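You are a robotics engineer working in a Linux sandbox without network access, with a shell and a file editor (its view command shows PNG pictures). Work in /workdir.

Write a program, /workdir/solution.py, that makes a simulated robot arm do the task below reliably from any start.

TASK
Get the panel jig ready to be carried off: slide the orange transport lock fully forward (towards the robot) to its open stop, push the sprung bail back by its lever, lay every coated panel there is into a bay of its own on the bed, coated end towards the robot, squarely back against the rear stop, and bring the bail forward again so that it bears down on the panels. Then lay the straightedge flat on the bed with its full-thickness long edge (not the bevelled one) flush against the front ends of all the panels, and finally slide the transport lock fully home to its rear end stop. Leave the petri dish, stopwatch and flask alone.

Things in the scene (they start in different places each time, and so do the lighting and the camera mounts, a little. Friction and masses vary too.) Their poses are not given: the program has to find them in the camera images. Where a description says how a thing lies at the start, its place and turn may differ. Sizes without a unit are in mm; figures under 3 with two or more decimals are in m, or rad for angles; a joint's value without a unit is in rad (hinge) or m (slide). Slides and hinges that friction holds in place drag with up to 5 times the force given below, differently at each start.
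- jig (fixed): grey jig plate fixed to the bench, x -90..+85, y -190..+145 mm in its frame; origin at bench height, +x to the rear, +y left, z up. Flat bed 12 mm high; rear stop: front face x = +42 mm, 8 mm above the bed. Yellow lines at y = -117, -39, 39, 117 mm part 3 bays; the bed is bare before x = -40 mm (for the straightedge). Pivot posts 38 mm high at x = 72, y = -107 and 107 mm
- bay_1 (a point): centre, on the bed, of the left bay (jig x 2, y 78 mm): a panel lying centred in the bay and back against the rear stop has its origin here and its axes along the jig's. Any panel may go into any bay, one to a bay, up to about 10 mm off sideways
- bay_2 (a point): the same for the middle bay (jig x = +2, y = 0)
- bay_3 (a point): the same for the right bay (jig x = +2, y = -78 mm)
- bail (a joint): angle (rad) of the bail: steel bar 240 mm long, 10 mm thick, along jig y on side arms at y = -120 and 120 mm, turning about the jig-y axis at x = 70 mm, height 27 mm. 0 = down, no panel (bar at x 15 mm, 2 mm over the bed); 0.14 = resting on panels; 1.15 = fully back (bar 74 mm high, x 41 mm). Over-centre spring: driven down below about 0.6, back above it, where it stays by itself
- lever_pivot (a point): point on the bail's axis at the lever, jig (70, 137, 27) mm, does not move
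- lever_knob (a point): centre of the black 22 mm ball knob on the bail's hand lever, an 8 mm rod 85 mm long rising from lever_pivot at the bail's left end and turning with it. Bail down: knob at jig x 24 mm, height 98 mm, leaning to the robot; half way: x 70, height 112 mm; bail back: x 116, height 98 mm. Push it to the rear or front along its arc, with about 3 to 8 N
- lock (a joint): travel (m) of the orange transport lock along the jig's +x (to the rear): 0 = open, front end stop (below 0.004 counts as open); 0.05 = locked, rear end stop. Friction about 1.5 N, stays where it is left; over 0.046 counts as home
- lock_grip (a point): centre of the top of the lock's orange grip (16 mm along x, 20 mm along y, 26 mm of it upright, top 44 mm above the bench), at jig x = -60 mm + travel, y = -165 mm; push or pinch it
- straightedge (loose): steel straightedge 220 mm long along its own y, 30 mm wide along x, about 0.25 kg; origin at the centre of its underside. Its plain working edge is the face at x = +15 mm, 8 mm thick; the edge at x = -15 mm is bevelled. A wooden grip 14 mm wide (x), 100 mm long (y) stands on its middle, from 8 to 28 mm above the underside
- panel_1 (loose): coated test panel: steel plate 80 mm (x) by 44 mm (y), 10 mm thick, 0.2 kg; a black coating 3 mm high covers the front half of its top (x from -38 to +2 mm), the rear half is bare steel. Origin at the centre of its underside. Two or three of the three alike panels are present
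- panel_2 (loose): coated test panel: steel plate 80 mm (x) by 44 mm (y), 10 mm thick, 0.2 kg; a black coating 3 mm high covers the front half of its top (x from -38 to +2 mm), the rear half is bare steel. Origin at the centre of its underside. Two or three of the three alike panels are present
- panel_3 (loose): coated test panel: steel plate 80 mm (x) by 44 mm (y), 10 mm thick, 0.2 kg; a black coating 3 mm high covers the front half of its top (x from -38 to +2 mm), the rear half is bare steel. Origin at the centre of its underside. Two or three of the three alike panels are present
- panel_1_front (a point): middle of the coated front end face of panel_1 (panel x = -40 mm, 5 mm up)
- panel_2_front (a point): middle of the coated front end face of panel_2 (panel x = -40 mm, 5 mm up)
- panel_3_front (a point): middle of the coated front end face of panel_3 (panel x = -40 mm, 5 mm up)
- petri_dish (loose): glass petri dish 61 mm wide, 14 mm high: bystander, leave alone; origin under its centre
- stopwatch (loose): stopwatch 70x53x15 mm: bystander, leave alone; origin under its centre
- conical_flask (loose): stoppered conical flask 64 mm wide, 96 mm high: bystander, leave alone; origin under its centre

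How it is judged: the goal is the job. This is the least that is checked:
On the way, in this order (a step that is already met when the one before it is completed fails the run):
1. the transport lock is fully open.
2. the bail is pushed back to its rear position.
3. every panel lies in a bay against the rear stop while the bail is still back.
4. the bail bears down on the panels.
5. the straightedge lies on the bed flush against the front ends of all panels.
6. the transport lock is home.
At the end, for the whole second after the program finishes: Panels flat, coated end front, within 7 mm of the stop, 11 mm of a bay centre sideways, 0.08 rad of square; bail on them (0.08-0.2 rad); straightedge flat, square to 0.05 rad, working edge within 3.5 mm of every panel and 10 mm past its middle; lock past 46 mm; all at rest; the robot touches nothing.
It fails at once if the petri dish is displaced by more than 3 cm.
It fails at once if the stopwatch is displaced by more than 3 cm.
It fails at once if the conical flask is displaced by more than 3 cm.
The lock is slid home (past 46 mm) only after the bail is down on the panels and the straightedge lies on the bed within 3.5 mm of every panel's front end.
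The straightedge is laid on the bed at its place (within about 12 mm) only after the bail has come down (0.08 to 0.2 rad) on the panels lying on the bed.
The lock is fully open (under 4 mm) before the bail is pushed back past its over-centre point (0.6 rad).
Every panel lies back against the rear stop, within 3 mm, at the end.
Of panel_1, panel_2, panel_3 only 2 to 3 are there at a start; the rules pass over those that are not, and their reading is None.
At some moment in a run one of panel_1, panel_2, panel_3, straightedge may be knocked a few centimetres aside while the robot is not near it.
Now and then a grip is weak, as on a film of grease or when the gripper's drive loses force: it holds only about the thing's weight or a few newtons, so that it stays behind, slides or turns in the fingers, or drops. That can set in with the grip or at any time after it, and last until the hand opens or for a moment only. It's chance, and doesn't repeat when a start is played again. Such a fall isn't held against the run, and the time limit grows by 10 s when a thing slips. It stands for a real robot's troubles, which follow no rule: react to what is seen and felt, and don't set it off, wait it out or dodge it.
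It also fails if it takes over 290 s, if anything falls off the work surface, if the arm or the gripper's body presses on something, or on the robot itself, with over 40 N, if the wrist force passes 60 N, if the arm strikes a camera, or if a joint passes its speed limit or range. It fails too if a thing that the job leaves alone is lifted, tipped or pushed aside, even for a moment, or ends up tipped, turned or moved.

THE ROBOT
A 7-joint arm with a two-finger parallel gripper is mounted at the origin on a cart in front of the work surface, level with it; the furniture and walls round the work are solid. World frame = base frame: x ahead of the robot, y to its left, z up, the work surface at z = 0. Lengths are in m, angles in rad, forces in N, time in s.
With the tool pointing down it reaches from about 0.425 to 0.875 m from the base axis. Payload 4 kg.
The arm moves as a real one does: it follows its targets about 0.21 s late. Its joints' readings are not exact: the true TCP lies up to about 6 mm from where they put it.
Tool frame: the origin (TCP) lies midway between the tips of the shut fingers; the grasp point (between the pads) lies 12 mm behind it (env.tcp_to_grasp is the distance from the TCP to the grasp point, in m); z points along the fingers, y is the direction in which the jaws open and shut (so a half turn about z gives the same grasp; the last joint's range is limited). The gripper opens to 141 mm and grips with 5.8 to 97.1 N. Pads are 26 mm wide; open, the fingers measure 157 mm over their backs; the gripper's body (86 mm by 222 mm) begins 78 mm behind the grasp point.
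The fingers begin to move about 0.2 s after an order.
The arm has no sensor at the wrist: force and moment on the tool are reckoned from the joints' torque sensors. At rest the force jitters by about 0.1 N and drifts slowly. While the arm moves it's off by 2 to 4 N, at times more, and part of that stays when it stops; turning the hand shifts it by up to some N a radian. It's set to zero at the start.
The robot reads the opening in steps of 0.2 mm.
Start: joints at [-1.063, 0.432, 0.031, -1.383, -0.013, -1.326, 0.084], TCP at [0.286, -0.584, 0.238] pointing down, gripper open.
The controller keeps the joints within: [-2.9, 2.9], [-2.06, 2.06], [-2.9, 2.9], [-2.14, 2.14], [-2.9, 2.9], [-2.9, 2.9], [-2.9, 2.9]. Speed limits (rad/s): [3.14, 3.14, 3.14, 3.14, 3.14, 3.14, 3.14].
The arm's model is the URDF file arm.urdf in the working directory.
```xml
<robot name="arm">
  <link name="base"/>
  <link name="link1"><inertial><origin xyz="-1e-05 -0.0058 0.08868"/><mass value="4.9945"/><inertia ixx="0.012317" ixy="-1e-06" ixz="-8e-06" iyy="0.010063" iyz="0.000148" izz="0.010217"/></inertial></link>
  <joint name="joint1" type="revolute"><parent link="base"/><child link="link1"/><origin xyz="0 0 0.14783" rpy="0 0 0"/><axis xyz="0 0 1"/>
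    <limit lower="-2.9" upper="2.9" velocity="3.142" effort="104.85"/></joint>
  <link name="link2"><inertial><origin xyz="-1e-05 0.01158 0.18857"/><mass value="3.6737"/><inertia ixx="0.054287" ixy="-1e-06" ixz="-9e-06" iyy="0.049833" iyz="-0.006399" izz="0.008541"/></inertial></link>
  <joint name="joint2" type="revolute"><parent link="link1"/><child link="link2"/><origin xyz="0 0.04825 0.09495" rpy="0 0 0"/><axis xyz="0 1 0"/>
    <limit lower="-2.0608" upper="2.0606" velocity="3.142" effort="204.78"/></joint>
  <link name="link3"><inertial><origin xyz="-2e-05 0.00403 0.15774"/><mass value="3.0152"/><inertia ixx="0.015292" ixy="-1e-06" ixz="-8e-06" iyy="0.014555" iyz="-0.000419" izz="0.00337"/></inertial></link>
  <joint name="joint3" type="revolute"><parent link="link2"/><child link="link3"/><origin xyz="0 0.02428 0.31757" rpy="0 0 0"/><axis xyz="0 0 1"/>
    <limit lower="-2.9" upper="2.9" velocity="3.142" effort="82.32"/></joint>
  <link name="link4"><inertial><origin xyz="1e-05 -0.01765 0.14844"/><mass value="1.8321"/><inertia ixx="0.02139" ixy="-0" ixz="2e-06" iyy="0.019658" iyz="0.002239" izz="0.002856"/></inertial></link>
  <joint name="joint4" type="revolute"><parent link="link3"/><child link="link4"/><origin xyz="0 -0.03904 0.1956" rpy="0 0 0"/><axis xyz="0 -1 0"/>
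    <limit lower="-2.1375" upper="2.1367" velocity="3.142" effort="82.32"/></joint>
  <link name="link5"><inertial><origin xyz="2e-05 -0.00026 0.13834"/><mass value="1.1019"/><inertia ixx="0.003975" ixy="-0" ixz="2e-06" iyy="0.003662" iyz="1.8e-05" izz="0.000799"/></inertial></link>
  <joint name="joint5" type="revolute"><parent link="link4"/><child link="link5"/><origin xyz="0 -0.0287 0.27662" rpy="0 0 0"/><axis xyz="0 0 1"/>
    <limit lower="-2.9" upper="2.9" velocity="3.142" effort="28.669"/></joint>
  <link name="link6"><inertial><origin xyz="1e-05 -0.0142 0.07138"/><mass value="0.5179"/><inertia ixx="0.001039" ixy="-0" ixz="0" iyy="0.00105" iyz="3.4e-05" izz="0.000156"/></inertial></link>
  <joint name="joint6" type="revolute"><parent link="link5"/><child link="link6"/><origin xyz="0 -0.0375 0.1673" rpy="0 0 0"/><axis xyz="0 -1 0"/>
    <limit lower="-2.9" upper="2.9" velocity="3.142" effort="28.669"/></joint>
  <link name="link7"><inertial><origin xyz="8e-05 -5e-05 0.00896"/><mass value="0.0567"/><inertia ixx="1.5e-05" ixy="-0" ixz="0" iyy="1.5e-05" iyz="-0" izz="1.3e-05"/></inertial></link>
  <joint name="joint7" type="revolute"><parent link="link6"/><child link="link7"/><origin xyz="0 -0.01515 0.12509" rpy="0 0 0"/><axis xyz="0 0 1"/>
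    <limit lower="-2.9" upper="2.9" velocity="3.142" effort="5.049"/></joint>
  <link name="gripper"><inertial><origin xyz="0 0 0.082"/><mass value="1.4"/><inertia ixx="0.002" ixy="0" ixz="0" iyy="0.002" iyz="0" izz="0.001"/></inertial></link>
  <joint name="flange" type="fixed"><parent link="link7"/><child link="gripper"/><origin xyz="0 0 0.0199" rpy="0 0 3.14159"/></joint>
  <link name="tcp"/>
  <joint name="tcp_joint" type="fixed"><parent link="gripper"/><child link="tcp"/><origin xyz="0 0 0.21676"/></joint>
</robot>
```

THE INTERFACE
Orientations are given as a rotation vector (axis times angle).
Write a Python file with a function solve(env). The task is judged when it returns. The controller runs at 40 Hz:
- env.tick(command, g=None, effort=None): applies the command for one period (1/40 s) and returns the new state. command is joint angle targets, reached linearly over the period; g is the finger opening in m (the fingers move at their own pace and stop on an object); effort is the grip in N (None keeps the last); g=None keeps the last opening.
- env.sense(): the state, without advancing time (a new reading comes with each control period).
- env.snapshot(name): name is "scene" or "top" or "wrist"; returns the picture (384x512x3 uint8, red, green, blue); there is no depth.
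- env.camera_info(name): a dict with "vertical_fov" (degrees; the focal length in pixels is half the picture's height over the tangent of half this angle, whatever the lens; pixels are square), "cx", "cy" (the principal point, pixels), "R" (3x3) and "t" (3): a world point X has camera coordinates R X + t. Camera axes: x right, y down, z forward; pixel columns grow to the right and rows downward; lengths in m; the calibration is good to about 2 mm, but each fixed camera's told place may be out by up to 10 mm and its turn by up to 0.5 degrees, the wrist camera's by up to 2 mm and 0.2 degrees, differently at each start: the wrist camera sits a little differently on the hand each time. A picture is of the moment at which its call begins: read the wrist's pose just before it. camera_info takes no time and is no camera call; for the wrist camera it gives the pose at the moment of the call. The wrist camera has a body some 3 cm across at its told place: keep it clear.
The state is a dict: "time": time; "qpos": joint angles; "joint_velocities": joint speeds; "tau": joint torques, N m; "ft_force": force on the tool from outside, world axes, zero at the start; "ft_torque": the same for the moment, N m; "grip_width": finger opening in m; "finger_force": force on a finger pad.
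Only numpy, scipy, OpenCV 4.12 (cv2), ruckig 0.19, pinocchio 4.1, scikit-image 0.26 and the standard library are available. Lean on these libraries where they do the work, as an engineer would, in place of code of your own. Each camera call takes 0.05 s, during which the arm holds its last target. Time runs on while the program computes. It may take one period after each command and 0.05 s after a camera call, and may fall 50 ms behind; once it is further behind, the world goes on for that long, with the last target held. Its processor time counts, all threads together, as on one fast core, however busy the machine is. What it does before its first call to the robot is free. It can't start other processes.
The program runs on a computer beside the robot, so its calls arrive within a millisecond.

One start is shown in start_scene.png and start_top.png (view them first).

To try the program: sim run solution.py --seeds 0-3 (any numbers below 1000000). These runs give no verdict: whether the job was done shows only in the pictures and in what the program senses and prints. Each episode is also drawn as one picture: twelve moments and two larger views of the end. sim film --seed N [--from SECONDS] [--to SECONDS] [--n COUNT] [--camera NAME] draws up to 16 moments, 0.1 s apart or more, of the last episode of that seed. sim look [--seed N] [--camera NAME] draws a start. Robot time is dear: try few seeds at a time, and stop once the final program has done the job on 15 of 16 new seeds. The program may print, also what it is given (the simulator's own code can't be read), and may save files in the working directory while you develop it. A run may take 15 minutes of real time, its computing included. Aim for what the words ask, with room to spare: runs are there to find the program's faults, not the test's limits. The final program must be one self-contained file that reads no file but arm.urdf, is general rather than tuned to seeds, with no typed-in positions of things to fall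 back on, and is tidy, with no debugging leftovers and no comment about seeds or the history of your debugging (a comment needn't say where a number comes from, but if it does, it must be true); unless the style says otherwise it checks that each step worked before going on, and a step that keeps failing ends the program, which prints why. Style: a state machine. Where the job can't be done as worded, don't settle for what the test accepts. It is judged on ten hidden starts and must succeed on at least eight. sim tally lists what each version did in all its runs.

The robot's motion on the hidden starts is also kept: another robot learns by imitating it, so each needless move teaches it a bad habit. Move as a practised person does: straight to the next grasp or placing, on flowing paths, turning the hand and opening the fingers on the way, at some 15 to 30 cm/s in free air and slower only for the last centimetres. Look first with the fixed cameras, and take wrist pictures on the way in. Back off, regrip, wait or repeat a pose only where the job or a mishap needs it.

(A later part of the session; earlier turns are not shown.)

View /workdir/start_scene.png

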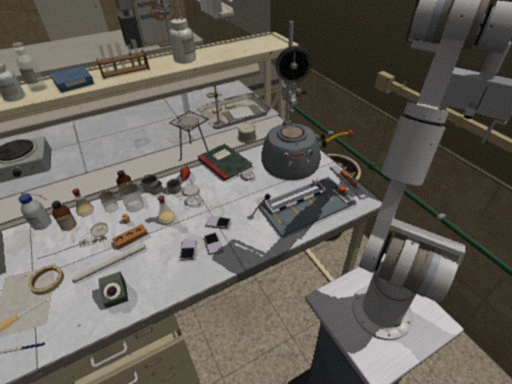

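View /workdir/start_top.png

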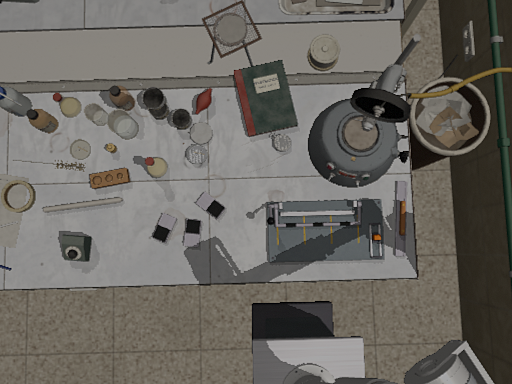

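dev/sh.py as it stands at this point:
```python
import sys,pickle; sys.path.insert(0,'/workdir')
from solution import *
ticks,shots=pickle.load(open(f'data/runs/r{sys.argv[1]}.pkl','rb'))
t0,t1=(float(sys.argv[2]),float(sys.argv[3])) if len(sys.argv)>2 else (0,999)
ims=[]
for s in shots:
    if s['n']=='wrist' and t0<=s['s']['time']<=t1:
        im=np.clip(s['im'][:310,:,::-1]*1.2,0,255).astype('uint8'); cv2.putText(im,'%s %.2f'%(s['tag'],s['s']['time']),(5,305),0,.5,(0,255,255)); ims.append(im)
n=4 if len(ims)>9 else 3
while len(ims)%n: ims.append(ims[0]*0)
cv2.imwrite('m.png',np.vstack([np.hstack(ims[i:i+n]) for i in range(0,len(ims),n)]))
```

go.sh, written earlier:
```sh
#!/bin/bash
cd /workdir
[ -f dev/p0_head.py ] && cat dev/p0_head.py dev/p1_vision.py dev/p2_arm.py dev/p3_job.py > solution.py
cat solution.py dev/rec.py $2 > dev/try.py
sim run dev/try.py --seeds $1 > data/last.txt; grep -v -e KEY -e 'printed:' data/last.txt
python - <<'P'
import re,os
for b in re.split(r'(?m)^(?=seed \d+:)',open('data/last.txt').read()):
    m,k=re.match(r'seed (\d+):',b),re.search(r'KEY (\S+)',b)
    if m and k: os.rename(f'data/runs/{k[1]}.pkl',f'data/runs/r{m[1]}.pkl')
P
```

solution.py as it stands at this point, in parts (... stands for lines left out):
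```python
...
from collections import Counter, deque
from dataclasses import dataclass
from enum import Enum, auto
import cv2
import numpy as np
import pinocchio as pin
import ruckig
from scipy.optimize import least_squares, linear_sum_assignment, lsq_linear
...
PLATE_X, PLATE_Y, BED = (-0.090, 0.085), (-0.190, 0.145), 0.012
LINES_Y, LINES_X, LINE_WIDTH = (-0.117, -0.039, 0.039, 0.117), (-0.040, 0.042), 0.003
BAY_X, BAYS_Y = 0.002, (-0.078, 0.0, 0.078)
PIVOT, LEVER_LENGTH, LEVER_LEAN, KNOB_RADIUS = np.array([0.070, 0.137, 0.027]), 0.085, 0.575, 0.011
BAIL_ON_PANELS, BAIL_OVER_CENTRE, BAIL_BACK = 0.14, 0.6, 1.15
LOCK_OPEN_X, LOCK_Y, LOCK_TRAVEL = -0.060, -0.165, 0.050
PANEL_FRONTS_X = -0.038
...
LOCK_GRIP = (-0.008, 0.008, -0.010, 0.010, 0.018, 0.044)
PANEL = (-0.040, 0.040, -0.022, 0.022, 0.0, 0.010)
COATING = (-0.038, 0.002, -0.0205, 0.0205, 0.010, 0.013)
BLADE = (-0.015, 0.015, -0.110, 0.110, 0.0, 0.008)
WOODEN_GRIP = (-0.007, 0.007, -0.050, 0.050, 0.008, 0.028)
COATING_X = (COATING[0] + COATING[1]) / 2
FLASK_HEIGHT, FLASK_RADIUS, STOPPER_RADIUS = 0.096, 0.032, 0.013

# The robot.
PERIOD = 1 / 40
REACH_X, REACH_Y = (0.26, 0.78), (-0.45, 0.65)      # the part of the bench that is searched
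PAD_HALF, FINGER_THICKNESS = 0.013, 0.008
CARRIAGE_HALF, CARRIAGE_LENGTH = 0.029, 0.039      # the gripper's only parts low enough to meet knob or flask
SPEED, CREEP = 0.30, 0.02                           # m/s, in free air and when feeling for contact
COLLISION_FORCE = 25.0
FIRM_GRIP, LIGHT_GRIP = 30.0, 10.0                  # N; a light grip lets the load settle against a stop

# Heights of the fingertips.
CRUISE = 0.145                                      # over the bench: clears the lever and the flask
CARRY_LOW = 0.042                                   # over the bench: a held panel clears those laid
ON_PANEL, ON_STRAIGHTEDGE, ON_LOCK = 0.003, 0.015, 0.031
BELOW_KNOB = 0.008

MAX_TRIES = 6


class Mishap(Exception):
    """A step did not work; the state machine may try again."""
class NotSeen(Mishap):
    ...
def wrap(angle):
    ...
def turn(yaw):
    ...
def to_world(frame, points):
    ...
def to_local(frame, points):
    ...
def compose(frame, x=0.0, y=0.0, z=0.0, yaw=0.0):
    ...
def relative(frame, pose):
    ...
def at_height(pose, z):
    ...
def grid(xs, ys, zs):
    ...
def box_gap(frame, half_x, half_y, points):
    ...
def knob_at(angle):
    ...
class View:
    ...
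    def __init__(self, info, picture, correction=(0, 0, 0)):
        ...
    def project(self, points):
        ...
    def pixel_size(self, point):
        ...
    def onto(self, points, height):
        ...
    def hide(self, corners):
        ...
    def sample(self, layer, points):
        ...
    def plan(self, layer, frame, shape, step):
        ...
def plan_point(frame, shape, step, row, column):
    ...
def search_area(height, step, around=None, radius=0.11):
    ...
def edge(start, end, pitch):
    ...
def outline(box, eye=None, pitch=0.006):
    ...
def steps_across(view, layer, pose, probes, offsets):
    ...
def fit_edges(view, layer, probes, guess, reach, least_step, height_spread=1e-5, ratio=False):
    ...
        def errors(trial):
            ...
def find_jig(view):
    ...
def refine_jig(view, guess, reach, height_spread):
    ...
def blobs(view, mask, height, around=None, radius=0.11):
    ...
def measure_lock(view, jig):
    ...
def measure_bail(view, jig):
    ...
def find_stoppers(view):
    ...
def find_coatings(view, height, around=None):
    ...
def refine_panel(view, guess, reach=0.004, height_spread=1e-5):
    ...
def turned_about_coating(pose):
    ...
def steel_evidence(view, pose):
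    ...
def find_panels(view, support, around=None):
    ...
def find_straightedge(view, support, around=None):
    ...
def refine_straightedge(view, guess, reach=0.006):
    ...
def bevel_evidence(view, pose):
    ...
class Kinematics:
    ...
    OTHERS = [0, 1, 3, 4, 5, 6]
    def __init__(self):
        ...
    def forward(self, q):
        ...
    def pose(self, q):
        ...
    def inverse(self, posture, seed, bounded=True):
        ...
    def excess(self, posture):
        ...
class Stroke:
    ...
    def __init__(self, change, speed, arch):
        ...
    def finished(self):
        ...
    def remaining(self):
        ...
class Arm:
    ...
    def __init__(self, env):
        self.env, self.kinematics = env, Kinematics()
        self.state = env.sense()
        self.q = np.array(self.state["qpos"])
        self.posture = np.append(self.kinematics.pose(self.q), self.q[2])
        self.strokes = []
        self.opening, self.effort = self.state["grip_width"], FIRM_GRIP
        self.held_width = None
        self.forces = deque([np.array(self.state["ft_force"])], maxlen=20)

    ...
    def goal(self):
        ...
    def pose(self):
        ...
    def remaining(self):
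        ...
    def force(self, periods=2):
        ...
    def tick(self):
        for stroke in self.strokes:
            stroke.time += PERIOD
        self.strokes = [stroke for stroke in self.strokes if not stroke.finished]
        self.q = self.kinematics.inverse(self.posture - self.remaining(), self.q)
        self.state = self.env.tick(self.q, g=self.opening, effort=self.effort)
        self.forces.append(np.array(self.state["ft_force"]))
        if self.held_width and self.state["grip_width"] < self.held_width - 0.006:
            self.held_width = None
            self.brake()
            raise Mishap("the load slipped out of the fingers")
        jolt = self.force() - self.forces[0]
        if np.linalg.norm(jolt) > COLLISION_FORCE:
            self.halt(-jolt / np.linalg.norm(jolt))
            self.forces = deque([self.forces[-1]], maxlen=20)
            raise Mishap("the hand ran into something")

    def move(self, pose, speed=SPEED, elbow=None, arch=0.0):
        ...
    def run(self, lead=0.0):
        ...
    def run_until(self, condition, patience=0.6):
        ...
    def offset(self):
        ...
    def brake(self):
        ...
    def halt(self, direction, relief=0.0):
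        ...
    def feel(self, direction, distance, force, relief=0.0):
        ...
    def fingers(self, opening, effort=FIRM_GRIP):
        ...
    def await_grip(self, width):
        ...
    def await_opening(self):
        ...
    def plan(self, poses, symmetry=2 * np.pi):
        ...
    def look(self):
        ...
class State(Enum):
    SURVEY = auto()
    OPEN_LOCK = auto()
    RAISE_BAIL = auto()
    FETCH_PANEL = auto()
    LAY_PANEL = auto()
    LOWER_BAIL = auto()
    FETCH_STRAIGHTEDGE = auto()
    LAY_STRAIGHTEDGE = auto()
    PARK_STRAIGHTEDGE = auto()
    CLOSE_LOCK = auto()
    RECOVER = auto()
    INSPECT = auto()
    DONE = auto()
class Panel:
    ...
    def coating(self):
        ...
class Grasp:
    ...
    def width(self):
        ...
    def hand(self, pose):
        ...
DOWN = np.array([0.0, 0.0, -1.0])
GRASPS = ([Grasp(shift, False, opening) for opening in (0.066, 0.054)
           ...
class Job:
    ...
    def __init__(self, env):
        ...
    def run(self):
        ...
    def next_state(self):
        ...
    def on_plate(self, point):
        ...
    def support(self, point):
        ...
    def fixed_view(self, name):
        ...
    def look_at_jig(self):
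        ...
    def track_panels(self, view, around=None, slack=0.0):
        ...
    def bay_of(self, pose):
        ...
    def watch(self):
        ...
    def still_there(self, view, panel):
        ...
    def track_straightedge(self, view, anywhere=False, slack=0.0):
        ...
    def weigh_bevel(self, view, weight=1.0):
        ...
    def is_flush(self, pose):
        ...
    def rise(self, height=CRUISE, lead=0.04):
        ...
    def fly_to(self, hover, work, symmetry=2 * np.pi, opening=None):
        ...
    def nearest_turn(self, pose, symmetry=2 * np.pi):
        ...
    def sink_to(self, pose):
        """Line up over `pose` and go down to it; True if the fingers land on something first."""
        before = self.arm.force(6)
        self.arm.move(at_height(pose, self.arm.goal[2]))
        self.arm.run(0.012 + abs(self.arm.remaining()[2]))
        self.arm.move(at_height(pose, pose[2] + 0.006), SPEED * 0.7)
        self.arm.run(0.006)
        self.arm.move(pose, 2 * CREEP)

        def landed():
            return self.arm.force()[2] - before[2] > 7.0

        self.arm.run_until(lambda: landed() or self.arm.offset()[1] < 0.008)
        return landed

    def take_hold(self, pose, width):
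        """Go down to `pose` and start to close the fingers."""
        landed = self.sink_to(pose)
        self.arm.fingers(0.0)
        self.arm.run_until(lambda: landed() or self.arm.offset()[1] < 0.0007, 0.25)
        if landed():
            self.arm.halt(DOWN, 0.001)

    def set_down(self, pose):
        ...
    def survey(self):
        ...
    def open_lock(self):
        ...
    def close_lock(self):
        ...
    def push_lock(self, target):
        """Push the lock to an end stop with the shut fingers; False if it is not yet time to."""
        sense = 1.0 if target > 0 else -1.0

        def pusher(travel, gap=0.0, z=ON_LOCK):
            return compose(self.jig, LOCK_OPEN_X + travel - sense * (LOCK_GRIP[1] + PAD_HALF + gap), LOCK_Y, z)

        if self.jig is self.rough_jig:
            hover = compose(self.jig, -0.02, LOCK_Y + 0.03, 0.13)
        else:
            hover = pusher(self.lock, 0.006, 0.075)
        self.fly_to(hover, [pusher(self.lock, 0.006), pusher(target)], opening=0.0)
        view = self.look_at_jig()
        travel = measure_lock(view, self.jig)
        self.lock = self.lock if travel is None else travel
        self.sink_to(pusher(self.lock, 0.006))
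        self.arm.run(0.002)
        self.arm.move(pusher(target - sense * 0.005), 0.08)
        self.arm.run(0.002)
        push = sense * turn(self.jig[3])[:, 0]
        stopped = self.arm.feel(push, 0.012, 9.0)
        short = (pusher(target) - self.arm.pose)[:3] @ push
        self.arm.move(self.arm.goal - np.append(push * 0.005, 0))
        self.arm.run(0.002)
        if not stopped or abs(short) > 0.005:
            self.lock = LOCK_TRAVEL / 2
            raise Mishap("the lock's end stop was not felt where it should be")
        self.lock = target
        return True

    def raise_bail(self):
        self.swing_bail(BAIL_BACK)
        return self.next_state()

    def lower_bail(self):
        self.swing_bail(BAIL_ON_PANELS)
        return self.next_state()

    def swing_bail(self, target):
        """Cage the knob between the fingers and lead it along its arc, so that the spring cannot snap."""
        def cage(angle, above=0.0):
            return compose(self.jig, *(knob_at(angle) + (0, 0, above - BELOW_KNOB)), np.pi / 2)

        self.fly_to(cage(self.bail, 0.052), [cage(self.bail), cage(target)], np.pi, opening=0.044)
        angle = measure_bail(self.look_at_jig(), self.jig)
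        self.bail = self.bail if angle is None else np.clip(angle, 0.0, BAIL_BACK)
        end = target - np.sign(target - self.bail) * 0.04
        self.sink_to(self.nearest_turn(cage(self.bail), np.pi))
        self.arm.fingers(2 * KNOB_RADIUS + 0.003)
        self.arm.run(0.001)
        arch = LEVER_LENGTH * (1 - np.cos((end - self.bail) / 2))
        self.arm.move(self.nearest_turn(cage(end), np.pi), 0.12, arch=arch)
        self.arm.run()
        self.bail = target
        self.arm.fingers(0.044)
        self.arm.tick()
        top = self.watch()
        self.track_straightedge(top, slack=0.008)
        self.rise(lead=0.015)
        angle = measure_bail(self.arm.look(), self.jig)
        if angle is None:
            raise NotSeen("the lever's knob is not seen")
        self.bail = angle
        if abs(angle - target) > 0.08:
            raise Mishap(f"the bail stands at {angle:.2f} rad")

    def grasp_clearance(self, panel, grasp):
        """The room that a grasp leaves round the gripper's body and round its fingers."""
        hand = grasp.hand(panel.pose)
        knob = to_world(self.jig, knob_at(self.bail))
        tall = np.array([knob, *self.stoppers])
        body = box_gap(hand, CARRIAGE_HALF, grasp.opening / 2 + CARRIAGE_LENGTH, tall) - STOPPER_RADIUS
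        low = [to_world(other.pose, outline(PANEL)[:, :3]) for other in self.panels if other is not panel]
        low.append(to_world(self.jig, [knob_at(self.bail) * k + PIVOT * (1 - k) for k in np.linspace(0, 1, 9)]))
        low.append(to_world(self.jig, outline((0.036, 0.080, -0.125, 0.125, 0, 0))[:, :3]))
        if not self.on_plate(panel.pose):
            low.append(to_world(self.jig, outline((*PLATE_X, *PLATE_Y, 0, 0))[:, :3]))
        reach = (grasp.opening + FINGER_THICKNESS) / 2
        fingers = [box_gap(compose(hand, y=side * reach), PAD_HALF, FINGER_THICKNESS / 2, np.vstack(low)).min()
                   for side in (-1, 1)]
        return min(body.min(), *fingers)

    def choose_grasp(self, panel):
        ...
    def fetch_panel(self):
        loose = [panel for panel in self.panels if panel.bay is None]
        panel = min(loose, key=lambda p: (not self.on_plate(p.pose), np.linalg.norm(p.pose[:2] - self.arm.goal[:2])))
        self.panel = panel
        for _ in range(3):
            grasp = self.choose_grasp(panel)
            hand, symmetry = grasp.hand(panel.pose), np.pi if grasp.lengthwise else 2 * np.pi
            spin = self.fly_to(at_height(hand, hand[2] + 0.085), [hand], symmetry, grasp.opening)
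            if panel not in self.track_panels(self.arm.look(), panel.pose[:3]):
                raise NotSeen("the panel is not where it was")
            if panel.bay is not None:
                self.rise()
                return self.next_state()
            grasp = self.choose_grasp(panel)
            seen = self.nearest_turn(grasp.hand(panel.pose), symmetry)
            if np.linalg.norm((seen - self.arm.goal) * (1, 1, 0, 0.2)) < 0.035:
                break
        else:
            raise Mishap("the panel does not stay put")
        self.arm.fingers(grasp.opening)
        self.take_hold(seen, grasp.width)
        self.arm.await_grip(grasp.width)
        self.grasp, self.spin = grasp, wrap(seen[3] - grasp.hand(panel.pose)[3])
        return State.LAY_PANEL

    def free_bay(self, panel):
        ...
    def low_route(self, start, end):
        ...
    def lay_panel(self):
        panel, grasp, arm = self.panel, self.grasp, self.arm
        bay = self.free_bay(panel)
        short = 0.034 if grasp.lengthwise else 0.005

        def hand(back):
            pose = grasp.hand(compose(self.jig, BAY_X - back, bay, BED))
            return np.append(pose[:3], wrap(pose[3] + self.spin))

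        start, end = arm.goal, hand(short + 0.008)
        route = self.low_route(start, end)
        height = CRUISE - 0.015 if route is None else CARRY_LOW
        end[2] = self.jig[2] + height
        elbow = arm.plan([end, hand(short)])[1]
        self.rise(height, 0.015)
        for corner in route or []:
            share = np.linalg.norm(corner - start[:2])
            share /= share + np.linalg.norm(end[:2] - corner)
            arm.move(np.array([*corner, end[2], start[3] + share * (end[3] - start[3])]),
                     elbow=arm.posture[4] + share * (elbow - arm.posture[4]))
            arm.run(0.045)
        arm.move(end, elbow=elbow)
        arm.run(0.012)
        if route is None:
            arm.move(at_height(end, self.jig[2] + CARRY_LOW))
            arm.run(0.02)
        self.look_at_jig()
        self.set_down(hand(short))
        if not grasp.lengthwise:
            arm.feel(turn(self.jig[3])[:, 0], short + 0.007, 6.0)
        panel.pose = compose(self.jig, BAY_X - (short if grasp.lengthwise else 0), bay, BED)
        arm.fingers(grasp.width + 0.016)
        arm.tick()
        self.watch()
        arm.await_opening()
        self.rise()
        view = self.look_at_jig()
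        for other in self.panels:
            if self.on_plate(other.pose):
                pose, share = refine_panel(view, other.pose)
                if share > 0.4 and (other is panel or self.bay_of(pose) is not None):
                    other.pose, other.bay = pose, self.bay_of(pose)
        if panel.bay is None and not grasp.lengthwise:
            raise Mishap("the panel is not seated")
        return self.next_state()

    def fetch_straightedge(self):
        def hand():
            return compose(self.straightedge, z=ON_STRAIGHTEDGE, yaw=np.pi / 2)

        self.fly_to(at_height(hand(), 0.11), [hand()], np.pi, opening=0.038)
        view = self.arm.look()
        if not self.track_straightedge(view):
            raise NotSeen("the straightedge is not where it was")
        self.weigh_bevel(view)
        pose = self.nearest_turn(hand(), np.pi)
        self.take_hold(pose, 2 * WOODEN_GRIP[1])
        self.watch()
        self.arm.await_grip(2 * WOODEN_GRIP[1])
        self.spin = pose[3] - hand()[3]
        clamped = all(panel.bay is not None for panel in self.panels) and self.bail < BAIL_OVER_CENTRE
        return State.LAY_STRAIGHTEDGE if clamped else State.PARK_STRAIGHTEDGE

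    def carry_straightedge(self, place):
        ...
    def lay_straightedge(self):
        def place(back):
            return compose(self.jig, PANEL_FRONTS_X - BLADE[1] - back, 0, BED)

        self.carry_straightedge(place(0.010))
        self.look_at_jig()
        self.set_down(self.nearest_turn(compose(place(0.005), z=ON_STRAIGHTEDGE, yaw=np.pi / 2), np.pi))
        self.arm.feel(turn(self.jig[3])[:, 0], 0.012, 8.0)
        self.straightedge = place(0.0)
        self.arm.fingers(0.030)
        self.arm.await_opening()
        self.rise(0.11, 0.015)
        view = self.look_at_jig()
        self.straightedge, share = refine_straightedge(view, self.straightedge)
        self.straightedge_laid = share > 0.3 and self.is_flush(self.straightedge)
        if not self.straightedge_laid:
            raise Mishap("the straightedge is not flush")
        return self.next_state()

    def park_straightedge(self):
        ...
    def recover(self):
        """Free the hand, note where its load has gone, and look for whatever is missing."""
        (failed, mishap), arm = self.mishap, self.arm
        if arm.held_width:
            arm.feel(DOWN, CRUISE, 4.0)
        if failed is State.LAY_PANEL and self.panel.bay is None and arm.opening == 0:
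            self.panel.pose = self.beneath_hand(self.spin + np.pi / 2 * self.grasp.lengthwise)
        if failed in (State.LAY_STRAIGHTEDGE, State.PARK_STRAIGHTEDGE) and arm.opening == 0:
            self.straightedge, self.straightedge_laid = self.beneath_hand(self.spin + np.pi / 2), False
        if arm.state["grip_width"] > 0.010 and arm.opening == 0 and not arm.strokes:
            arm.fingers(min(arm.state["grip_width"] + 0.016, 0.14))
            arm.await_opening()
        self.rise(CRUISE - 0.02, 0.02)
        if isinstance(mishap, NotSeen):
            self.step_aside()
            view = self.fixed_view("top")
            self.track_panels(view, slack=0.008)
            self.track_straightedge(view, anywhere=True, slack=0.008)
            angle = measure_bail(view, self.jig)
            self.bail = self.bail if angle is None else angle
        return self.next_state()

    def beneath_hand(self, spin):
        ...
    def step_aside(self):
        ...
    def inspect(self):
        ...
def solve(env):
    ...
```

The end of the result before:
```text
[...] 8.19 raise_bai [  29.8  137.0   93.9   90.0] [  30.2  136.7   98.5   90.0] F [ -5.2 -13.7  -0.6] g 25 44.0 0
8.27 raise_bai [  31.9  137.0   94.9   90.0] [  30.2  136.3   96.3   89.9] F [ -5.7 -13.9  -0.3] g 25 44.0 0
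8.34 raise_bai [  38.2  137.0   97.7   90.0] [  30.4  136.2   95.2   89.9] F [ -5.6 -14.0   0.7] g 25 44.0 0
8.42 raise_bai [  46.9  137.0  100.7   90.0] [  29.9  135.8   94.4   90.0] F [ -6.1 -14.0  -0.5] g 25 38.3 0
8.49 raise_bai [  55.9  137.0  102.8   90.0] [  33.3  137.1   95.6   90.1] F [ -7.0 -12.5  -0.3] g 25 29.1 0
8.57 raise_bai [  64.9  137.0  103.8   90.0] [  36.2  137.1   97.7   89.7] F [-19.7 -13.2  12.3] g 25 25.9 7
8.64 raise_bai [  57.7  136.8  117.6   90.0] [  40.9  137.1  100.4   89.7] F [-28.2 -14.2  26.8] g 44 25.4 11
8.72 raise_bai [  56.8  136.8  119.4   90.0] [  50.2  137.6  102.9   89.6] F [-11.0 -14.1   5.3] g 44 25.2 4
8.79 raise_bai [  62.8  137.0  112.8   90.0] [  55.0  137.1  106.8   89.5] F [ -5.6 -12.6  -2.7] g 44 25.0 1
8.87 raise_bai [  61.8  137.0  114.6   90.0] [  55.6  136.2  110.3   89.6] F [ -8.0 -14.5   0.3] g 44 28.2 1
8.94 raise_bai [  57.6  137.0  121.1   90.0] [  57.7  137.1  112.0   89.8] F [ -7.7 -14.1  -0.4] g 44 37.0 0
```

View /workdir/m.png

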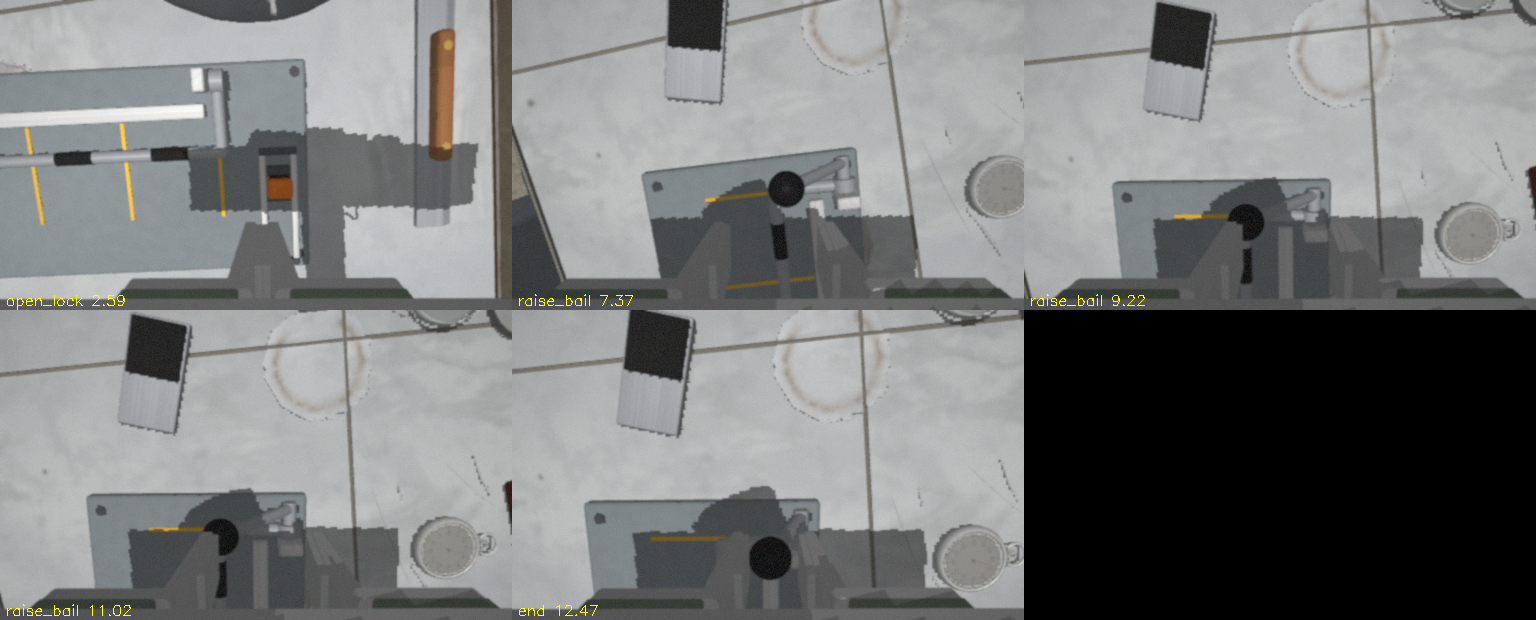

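```bash
cd /workdir; cat > dev/ed.py <<'E'
def sub(p,*pairs):
    s=open(p).read()
    for a,b in pairs:
        assert s.count(a)==1,(a,s.count(a)); s=s.replace(a,b)
    open(p,'w').write(s)
def between(p,a,b,new):
    s=open(p).read(); assert s.count(a)==1,a; i=s.index(a); j=s.index(b,i+1); open(p,'w').write(s[:i]+new+s[j:])
E
cat dev/p0_head.py dev/p1_vision.py dev/p2_arm.py dev/p3_job.py > solution.py; rm dev/p?_*.py; python - <<'E'
import sys; sys.path.insert(0,'dev')
from ed import *
P='solution.py'
between(P,"    def swing_bail(","    def grasp_clearance",'''    def swing_bail(self, target):
        """Pinch the knob along its turning axis and lead it over, so that the spring cannot snap."""
        def hand(angle, above=0.0):
            return compose(self.jig, *(knob_at(angle) + (0, 0, above - BELOW_KNOB)))

        start = self.bail
        self.fly_to(hand(start, 0.055), [hand(start), hand(target)], opening=0.044)
        view = self.look_at_jig()
        self.read_bail(view)
        if abs(self.bail - start) > 0.15:
            raise Mishap("the lever is not where it was")
        self.take_hold(hand(start))
        self.arm.effort = KNOB_GRIP
        self.arm.await_grip(2 * KNOB_RADIUS)
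        self.arm.move(hand(target), 0.15, arch=LEVER_LENGTH * (1 - np.cos((target - start) / 2)))
        self.arm.run(0.001)
        self.arm.fingers(0.044)
        self.arm.tick()
        self.bail = target
        self.track_straightedge(self.watch(), slack=0.008)
        self.rise(lead=0.015)
        self.read_bail(self.arm.look())
        if self.bail != target:
            raise Mishap(f"the bail stands at {self.bail:.2f} rad")

    def read_bail(self, view):
        """Take the bail's angle from a picture; near one of its resting angles, it is that one."""
        angle = measure_bail(view, self.jig)
        if angle is None:
            raise NotSeen("the lever's knob is not seen")
        rest = min((0.0, BAIL_ON_PANELS, BAIL_BACK), key=lambda candidate: abs(candidate - angle))
        self.bail = rest if abs(rest - angle) < 0.08 else angle

''')
sub(P,("BELOW_KNOB = 0.008","BELOW_KNOB = 0.012"),
("FIRM_GRIP, LIGHT_GRIP = 30.0, 10.0                  # N; a light grip lets the load settle against a stop","FIRM_GRIP, KNOB_GRIP = 30.0, 15.0                   # N\nLIGHT_GRIP = 10.0                                   # lets the load settle against a stop"),
("PAD_HALF, FINGER_THICKNESS = 0.013, 0.008","PAD_HALF, TIP_HALF, FINGER_THICKNESS = 0.013, 0.010, 0.008"),
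("(LOCK_GRIP[1] + PAD_HALF + gap)","(LOCK_GRIP[1] + TIP_HALF + gap)"),
("compose(self.jig, -0.02, LOCK_Y + 0.03, 0.13)","compose(self.jig, -0.02, LOCK_Y, 0.15)"),
("pusher(self.lock, 0.006, 0.075)","pusher(self.lock, 0.009, 0.075)"),("[pusher(self.lock, 0.006), pusher(target)]","[pusher(self.lock, 0.009), pusher(target)]"),
("self.sink_to(pusher(self.lock, 0.006))\n        self.arm.run(0.002)\n","self.sink_to(pusher(self.lock, 0.009))\n"),
("stopped = self.arm.feel(push, 0.012, 9.0)","stopped = self.arm.feel(push, 0.020, 9.0)"),
("self.arm.run(0.012 + abs(self.arm.remaining()[2]))\n        self.arm.move(at_height(pose, pose[2] + 0.006), SPEED * 0.7)\n        self.arm.run(0.006)\n        self.arm.move(pose, 2 * CREEP)",
 "self.arm.run(0.35 * (self.arm.goal[2] - pose[2]) + abs(self.arm.remaining()[2]))\n        self.arm.move(at_height(pose, pose[2] + 0.006), SPEED * 0.7)\n        self.arm.run(0.012)\n        self.arm.move(pose, 2 * CREEP)"),
("def take_hold(self, pose, width):","def take_hold(self, pose):"),("self.take_hold(seen, grasp.width)","self.take_hold(seen)"),("self.take_hold(pose, 2 * WOODEN_GRIP[1])","self.take_hold(pose)"),
("short + 0.007, 6.0)","short + 0.012, 5.0)"),("[:, 0], 0.012, 8.0)","[:, 0], 0.018, 6.0)"),
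('''        if np.linalg.norm(jolt) > COLLISION_FORCE:
            self.halt(-jolt / np.linalg.norm(jolt))
            self.forces = deque([self.forces[-1]], maxlen=20)
''','''        if np.linalg.norm(jolt) > COLLISION_FORCE and self.state["time"] > self.last_collision + 1.0:
            self.last_collision = self.state["time"]
            self.halt(-jolt / np.linalg.norm(jolt), 0.002)
'''),
("        self.held_width = None\n        self.forces =","        self.held_width, self.last_collision = None, -np.inf\n        self.forces ="),
("        if arm.held_width:\n            arm.feel(DOWN, CRUISE, 4.0)\n","        if arm.held_width and failed not in (State.RAISE_BAIL, State.LOWER_BAIL):\n            arm.feel(DOWN, CRUISE, 4.0)\n"),
)
E
dev/go.sh 0; python dev/sh.py 0
```

View /workdir/m.png

```text
seed 0: ran (19.35 s, 0.33 s of it while the program computed)
  peaks (forces smoothed over 0.04 s; joint_speed as a share of its limit): {'wrist_N': 22.86, 'joint_speed': 0.23}
    5.0 s, OPEN_LOCK: the lock's end stop was not felt where it should be.
    7.5 s, OPEN_LOCK: the lock's end stop was not felt where it should be.
    9.9 s, OPEN_LOCK: the lock's end stop was not felt where it should be.
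    12.4 s, OPEN_LOCK: the lock's end stop was not felt where it should be.
    14.9 s, OPEN_LOCK: the lock's end stop was not felt where it should be.
    17.3 s, OPEN_LOCK: the lock's end stop was not felt where it should be.
    Giving up: OPEN_LOCK keeps failing.
    survey@0.0 open_lock@0.0 [-36.0 -165.0 30.4] recover@5.0 open_lock@5.5 [-35.7 -165.0 31.6] recover@7.5 open_lock@8.0 [-35.8 -164.8 31.5] recover@9.9 open_lock@10.5 [-35.7 -164.5 31.4] recover@12.4 open_lock@12.9 [-35.6 -164.8 31.5] recover@14.9 open_lock@15.4 [-35.7 -164.9 31.4] recover@17.3
    end 17.9 jig [ 0.4778  0.0229 -0.0009 -0.0939] bail 0.00 elbow -0.15
    panels [[-18.8, 241.1, 0.9, -1772.8], [104.7, 328.3, 0.9, -1434.6], [-10.6, 341.2, 0.9, -437.6]] edge [  59.3 -290.8    0.9 1605.1]
seed 0 drawn, picture: /workdir/pics/film_78_0.png
1 run
```

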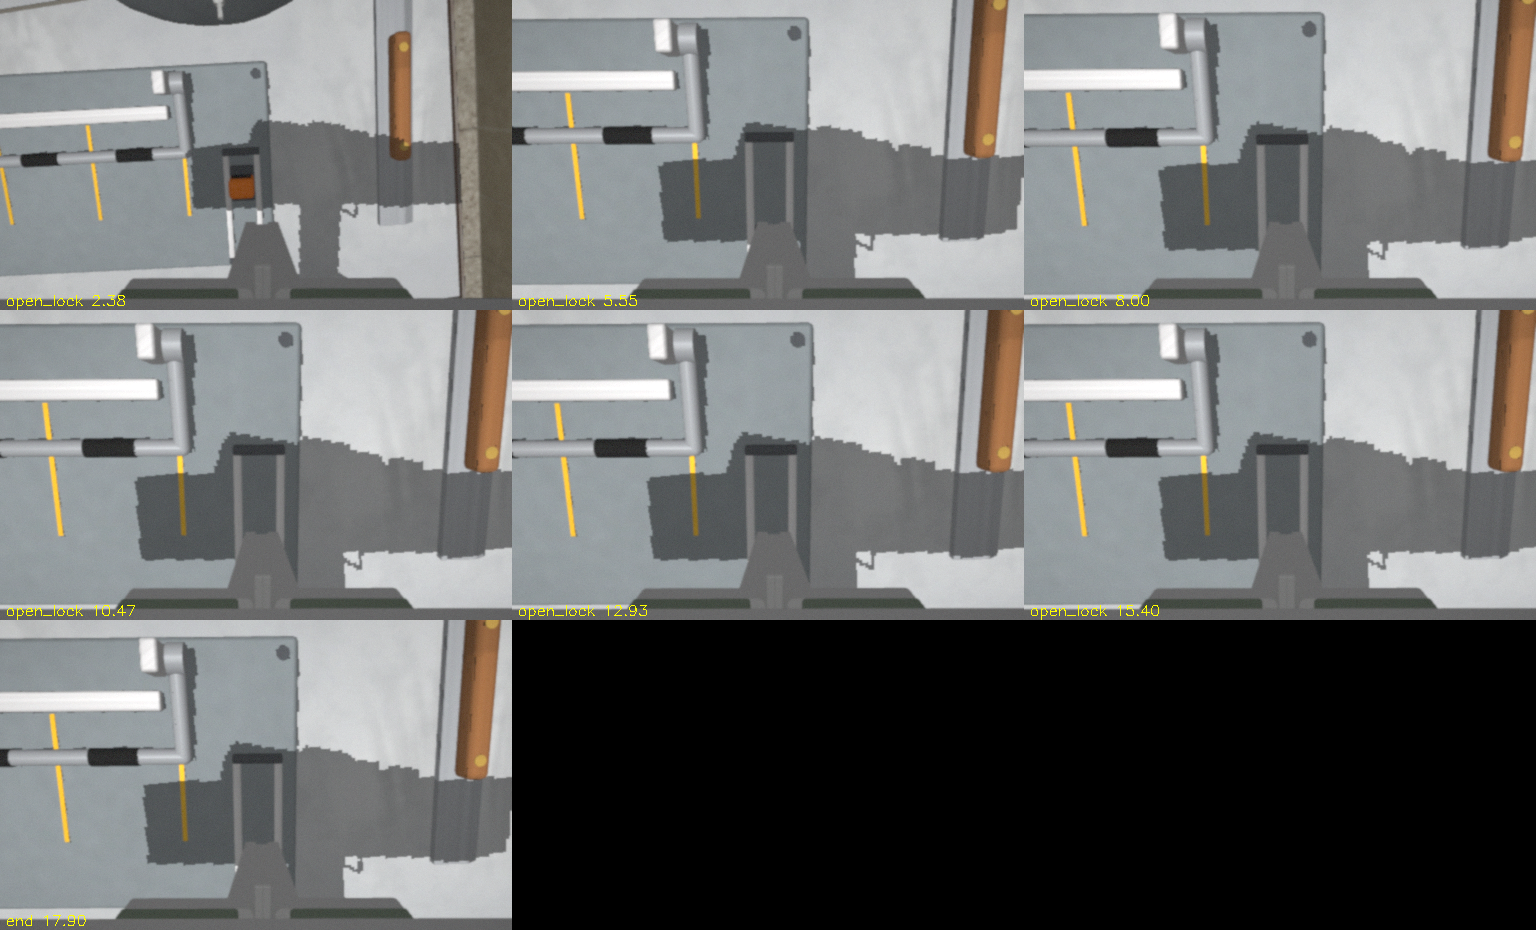

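```bash
cd /workdir; cat > dev/t3.py <<'E'
import sys,pickle,glob; sys.path.insert(0,'/workdir')
from solution import *
np.set_printoptions(precision=4,suppress=True,linewidth=170)
shots,log=pickle.load(open(glob.glob('data/survey*')[0],'rb'))
w=[s for s in shots if s['n']=='wrist']
rays=[]
for i,s in enumerate(w[:6]):
    v=View(s['c'],s['im']); j,sh=refine_jig(v,np.array([.479,.022,0,-.092]),.01,.01); print(i,j,sh,measure_lock(v,j),measure_bail(v,j))
    if i in (3,5):
        c=v.project(to_world(j,knob_at(0))); yy,xx=np.mgrid[:384,:512]; m=(v.grey<60)&(np.hypot(xx-c[0],yy-c[1])<24)&(yy<297)
        px=np.array([xx[m].mean(),yy[m].mean(),1]); print(c,px,np.sqrt(m.sum()/np.pi)*v.pixel_size(to_world(j,knob_at(0))))
        d=np.linalg.solve(v.matrix[:,:3],px); rays.append((to_local(j,v.eye),d@turn(j[3])/np.linalg.norm(d)))
A=sum(np.eye(3)-np.outer(d,d) for e,d in rays); b=sum((np.eye(3)-np.outer(d,d))@e for e,d in rays); print(np.linalg.solve(A,b))
for i in (6,7):
    v=View(w[i]['c'],w[i]['im'])
    for c in ([.61,.34,0],[.49,.33,0]):
      for sc,poses,ev in find_panels(v,lambda p:0.,np.array(c)): print(i,sc,poses[ev.argmax()],ev,refine_panel(v,poses[ev.argmax()],.003,.02))
for i in (0,1,2):
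    v=View(w[i]['c'],w[i]['im']); p=find_straightedge(v,lambda p:0.,np.array([.5,-.27,0])); print(p,bevel_evidence(v,p))
E
python dev/t3.py
```

```text
0 [ 0.4773  0.023  -0.0008 -0.0933] 0.38636363636363635 0.04908304579418675 None
1 [ 0.4774  0.0229 -0.0007 -0.0934] 0.38636363636363635 0.049023050201250425 None
2 [ 0.4796  0.0197  0.005  -0.0949] 0.1590909090909091 0.04952043339574095 None
3 [ 0.4785  0.0225 -0.0019 -0.0934] 0.8977272727272727 0.048579460055244265 0.030000000000000027
[ 31.4769 118.7307] [ 31.5167 116.2249   1.    ] 0.012614575170637883
4 [ 0.4788  0.0221 -0.0014 -0.0927] 0.8863636363636364 None None
5 [ 0.4822  0.0235 -0.0017 -0.0938] 0.6818181818181818 None 0.020000000000000018
[233.3322 284.3973] [231.7902 283.8721   1.    ] 0.010199089527137505
[0.0251 0.1393 0.0935]
6 0.7442465517669916 [ 0.6053  0.3341 -0.      4.7928] [0.0329 0.3718 0.1297 0.9178] (array([ 0.6066,  0.3346, -0.0145,  4.7939]), np.float64(1.0))
6 0.6793322861194611 [ 0.4912  0.3577 -0.      5.7471] [0.1419 0.0581 0.0969 0.8955] (array([ 0.489 ,  0.3576, -0.0121,  5.7527]), np.float64(1.0))
6 0.5586624145507812 [ 0.4757  0.2595 -0.      4.4245] [0.1649 0.0951 0.7879 0.0674] (array([ 0.4711,  0.2559, -0.0158,  4.4179]), np.float64(1.0))
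7 0.744407344609499 [ 0.6051  0.334  -0.      4.7932] [0.     0.3505 0.1134 0.9169] (array([ 0.6063,  0.3346, -0.0099,  4.7949]), np.float64(0.9375))
7 0.6047760918736458 [ 0.4928  0.3566 -0.      5.7419] [0.3681 0.0507 0.0877 0.926 ] (array([ 0.4887,  0.3575, -0.0106,  5.7515]), np.float64(1.0))
[ 0.4995 -0.2745 -0.      1.5131] 0.16947675
[ 0.4998 -0.2744 -0.      1.5132] 0.15985823
[ 0.4992 -0.2768 -0.      1.507 ] 0.047659874
```

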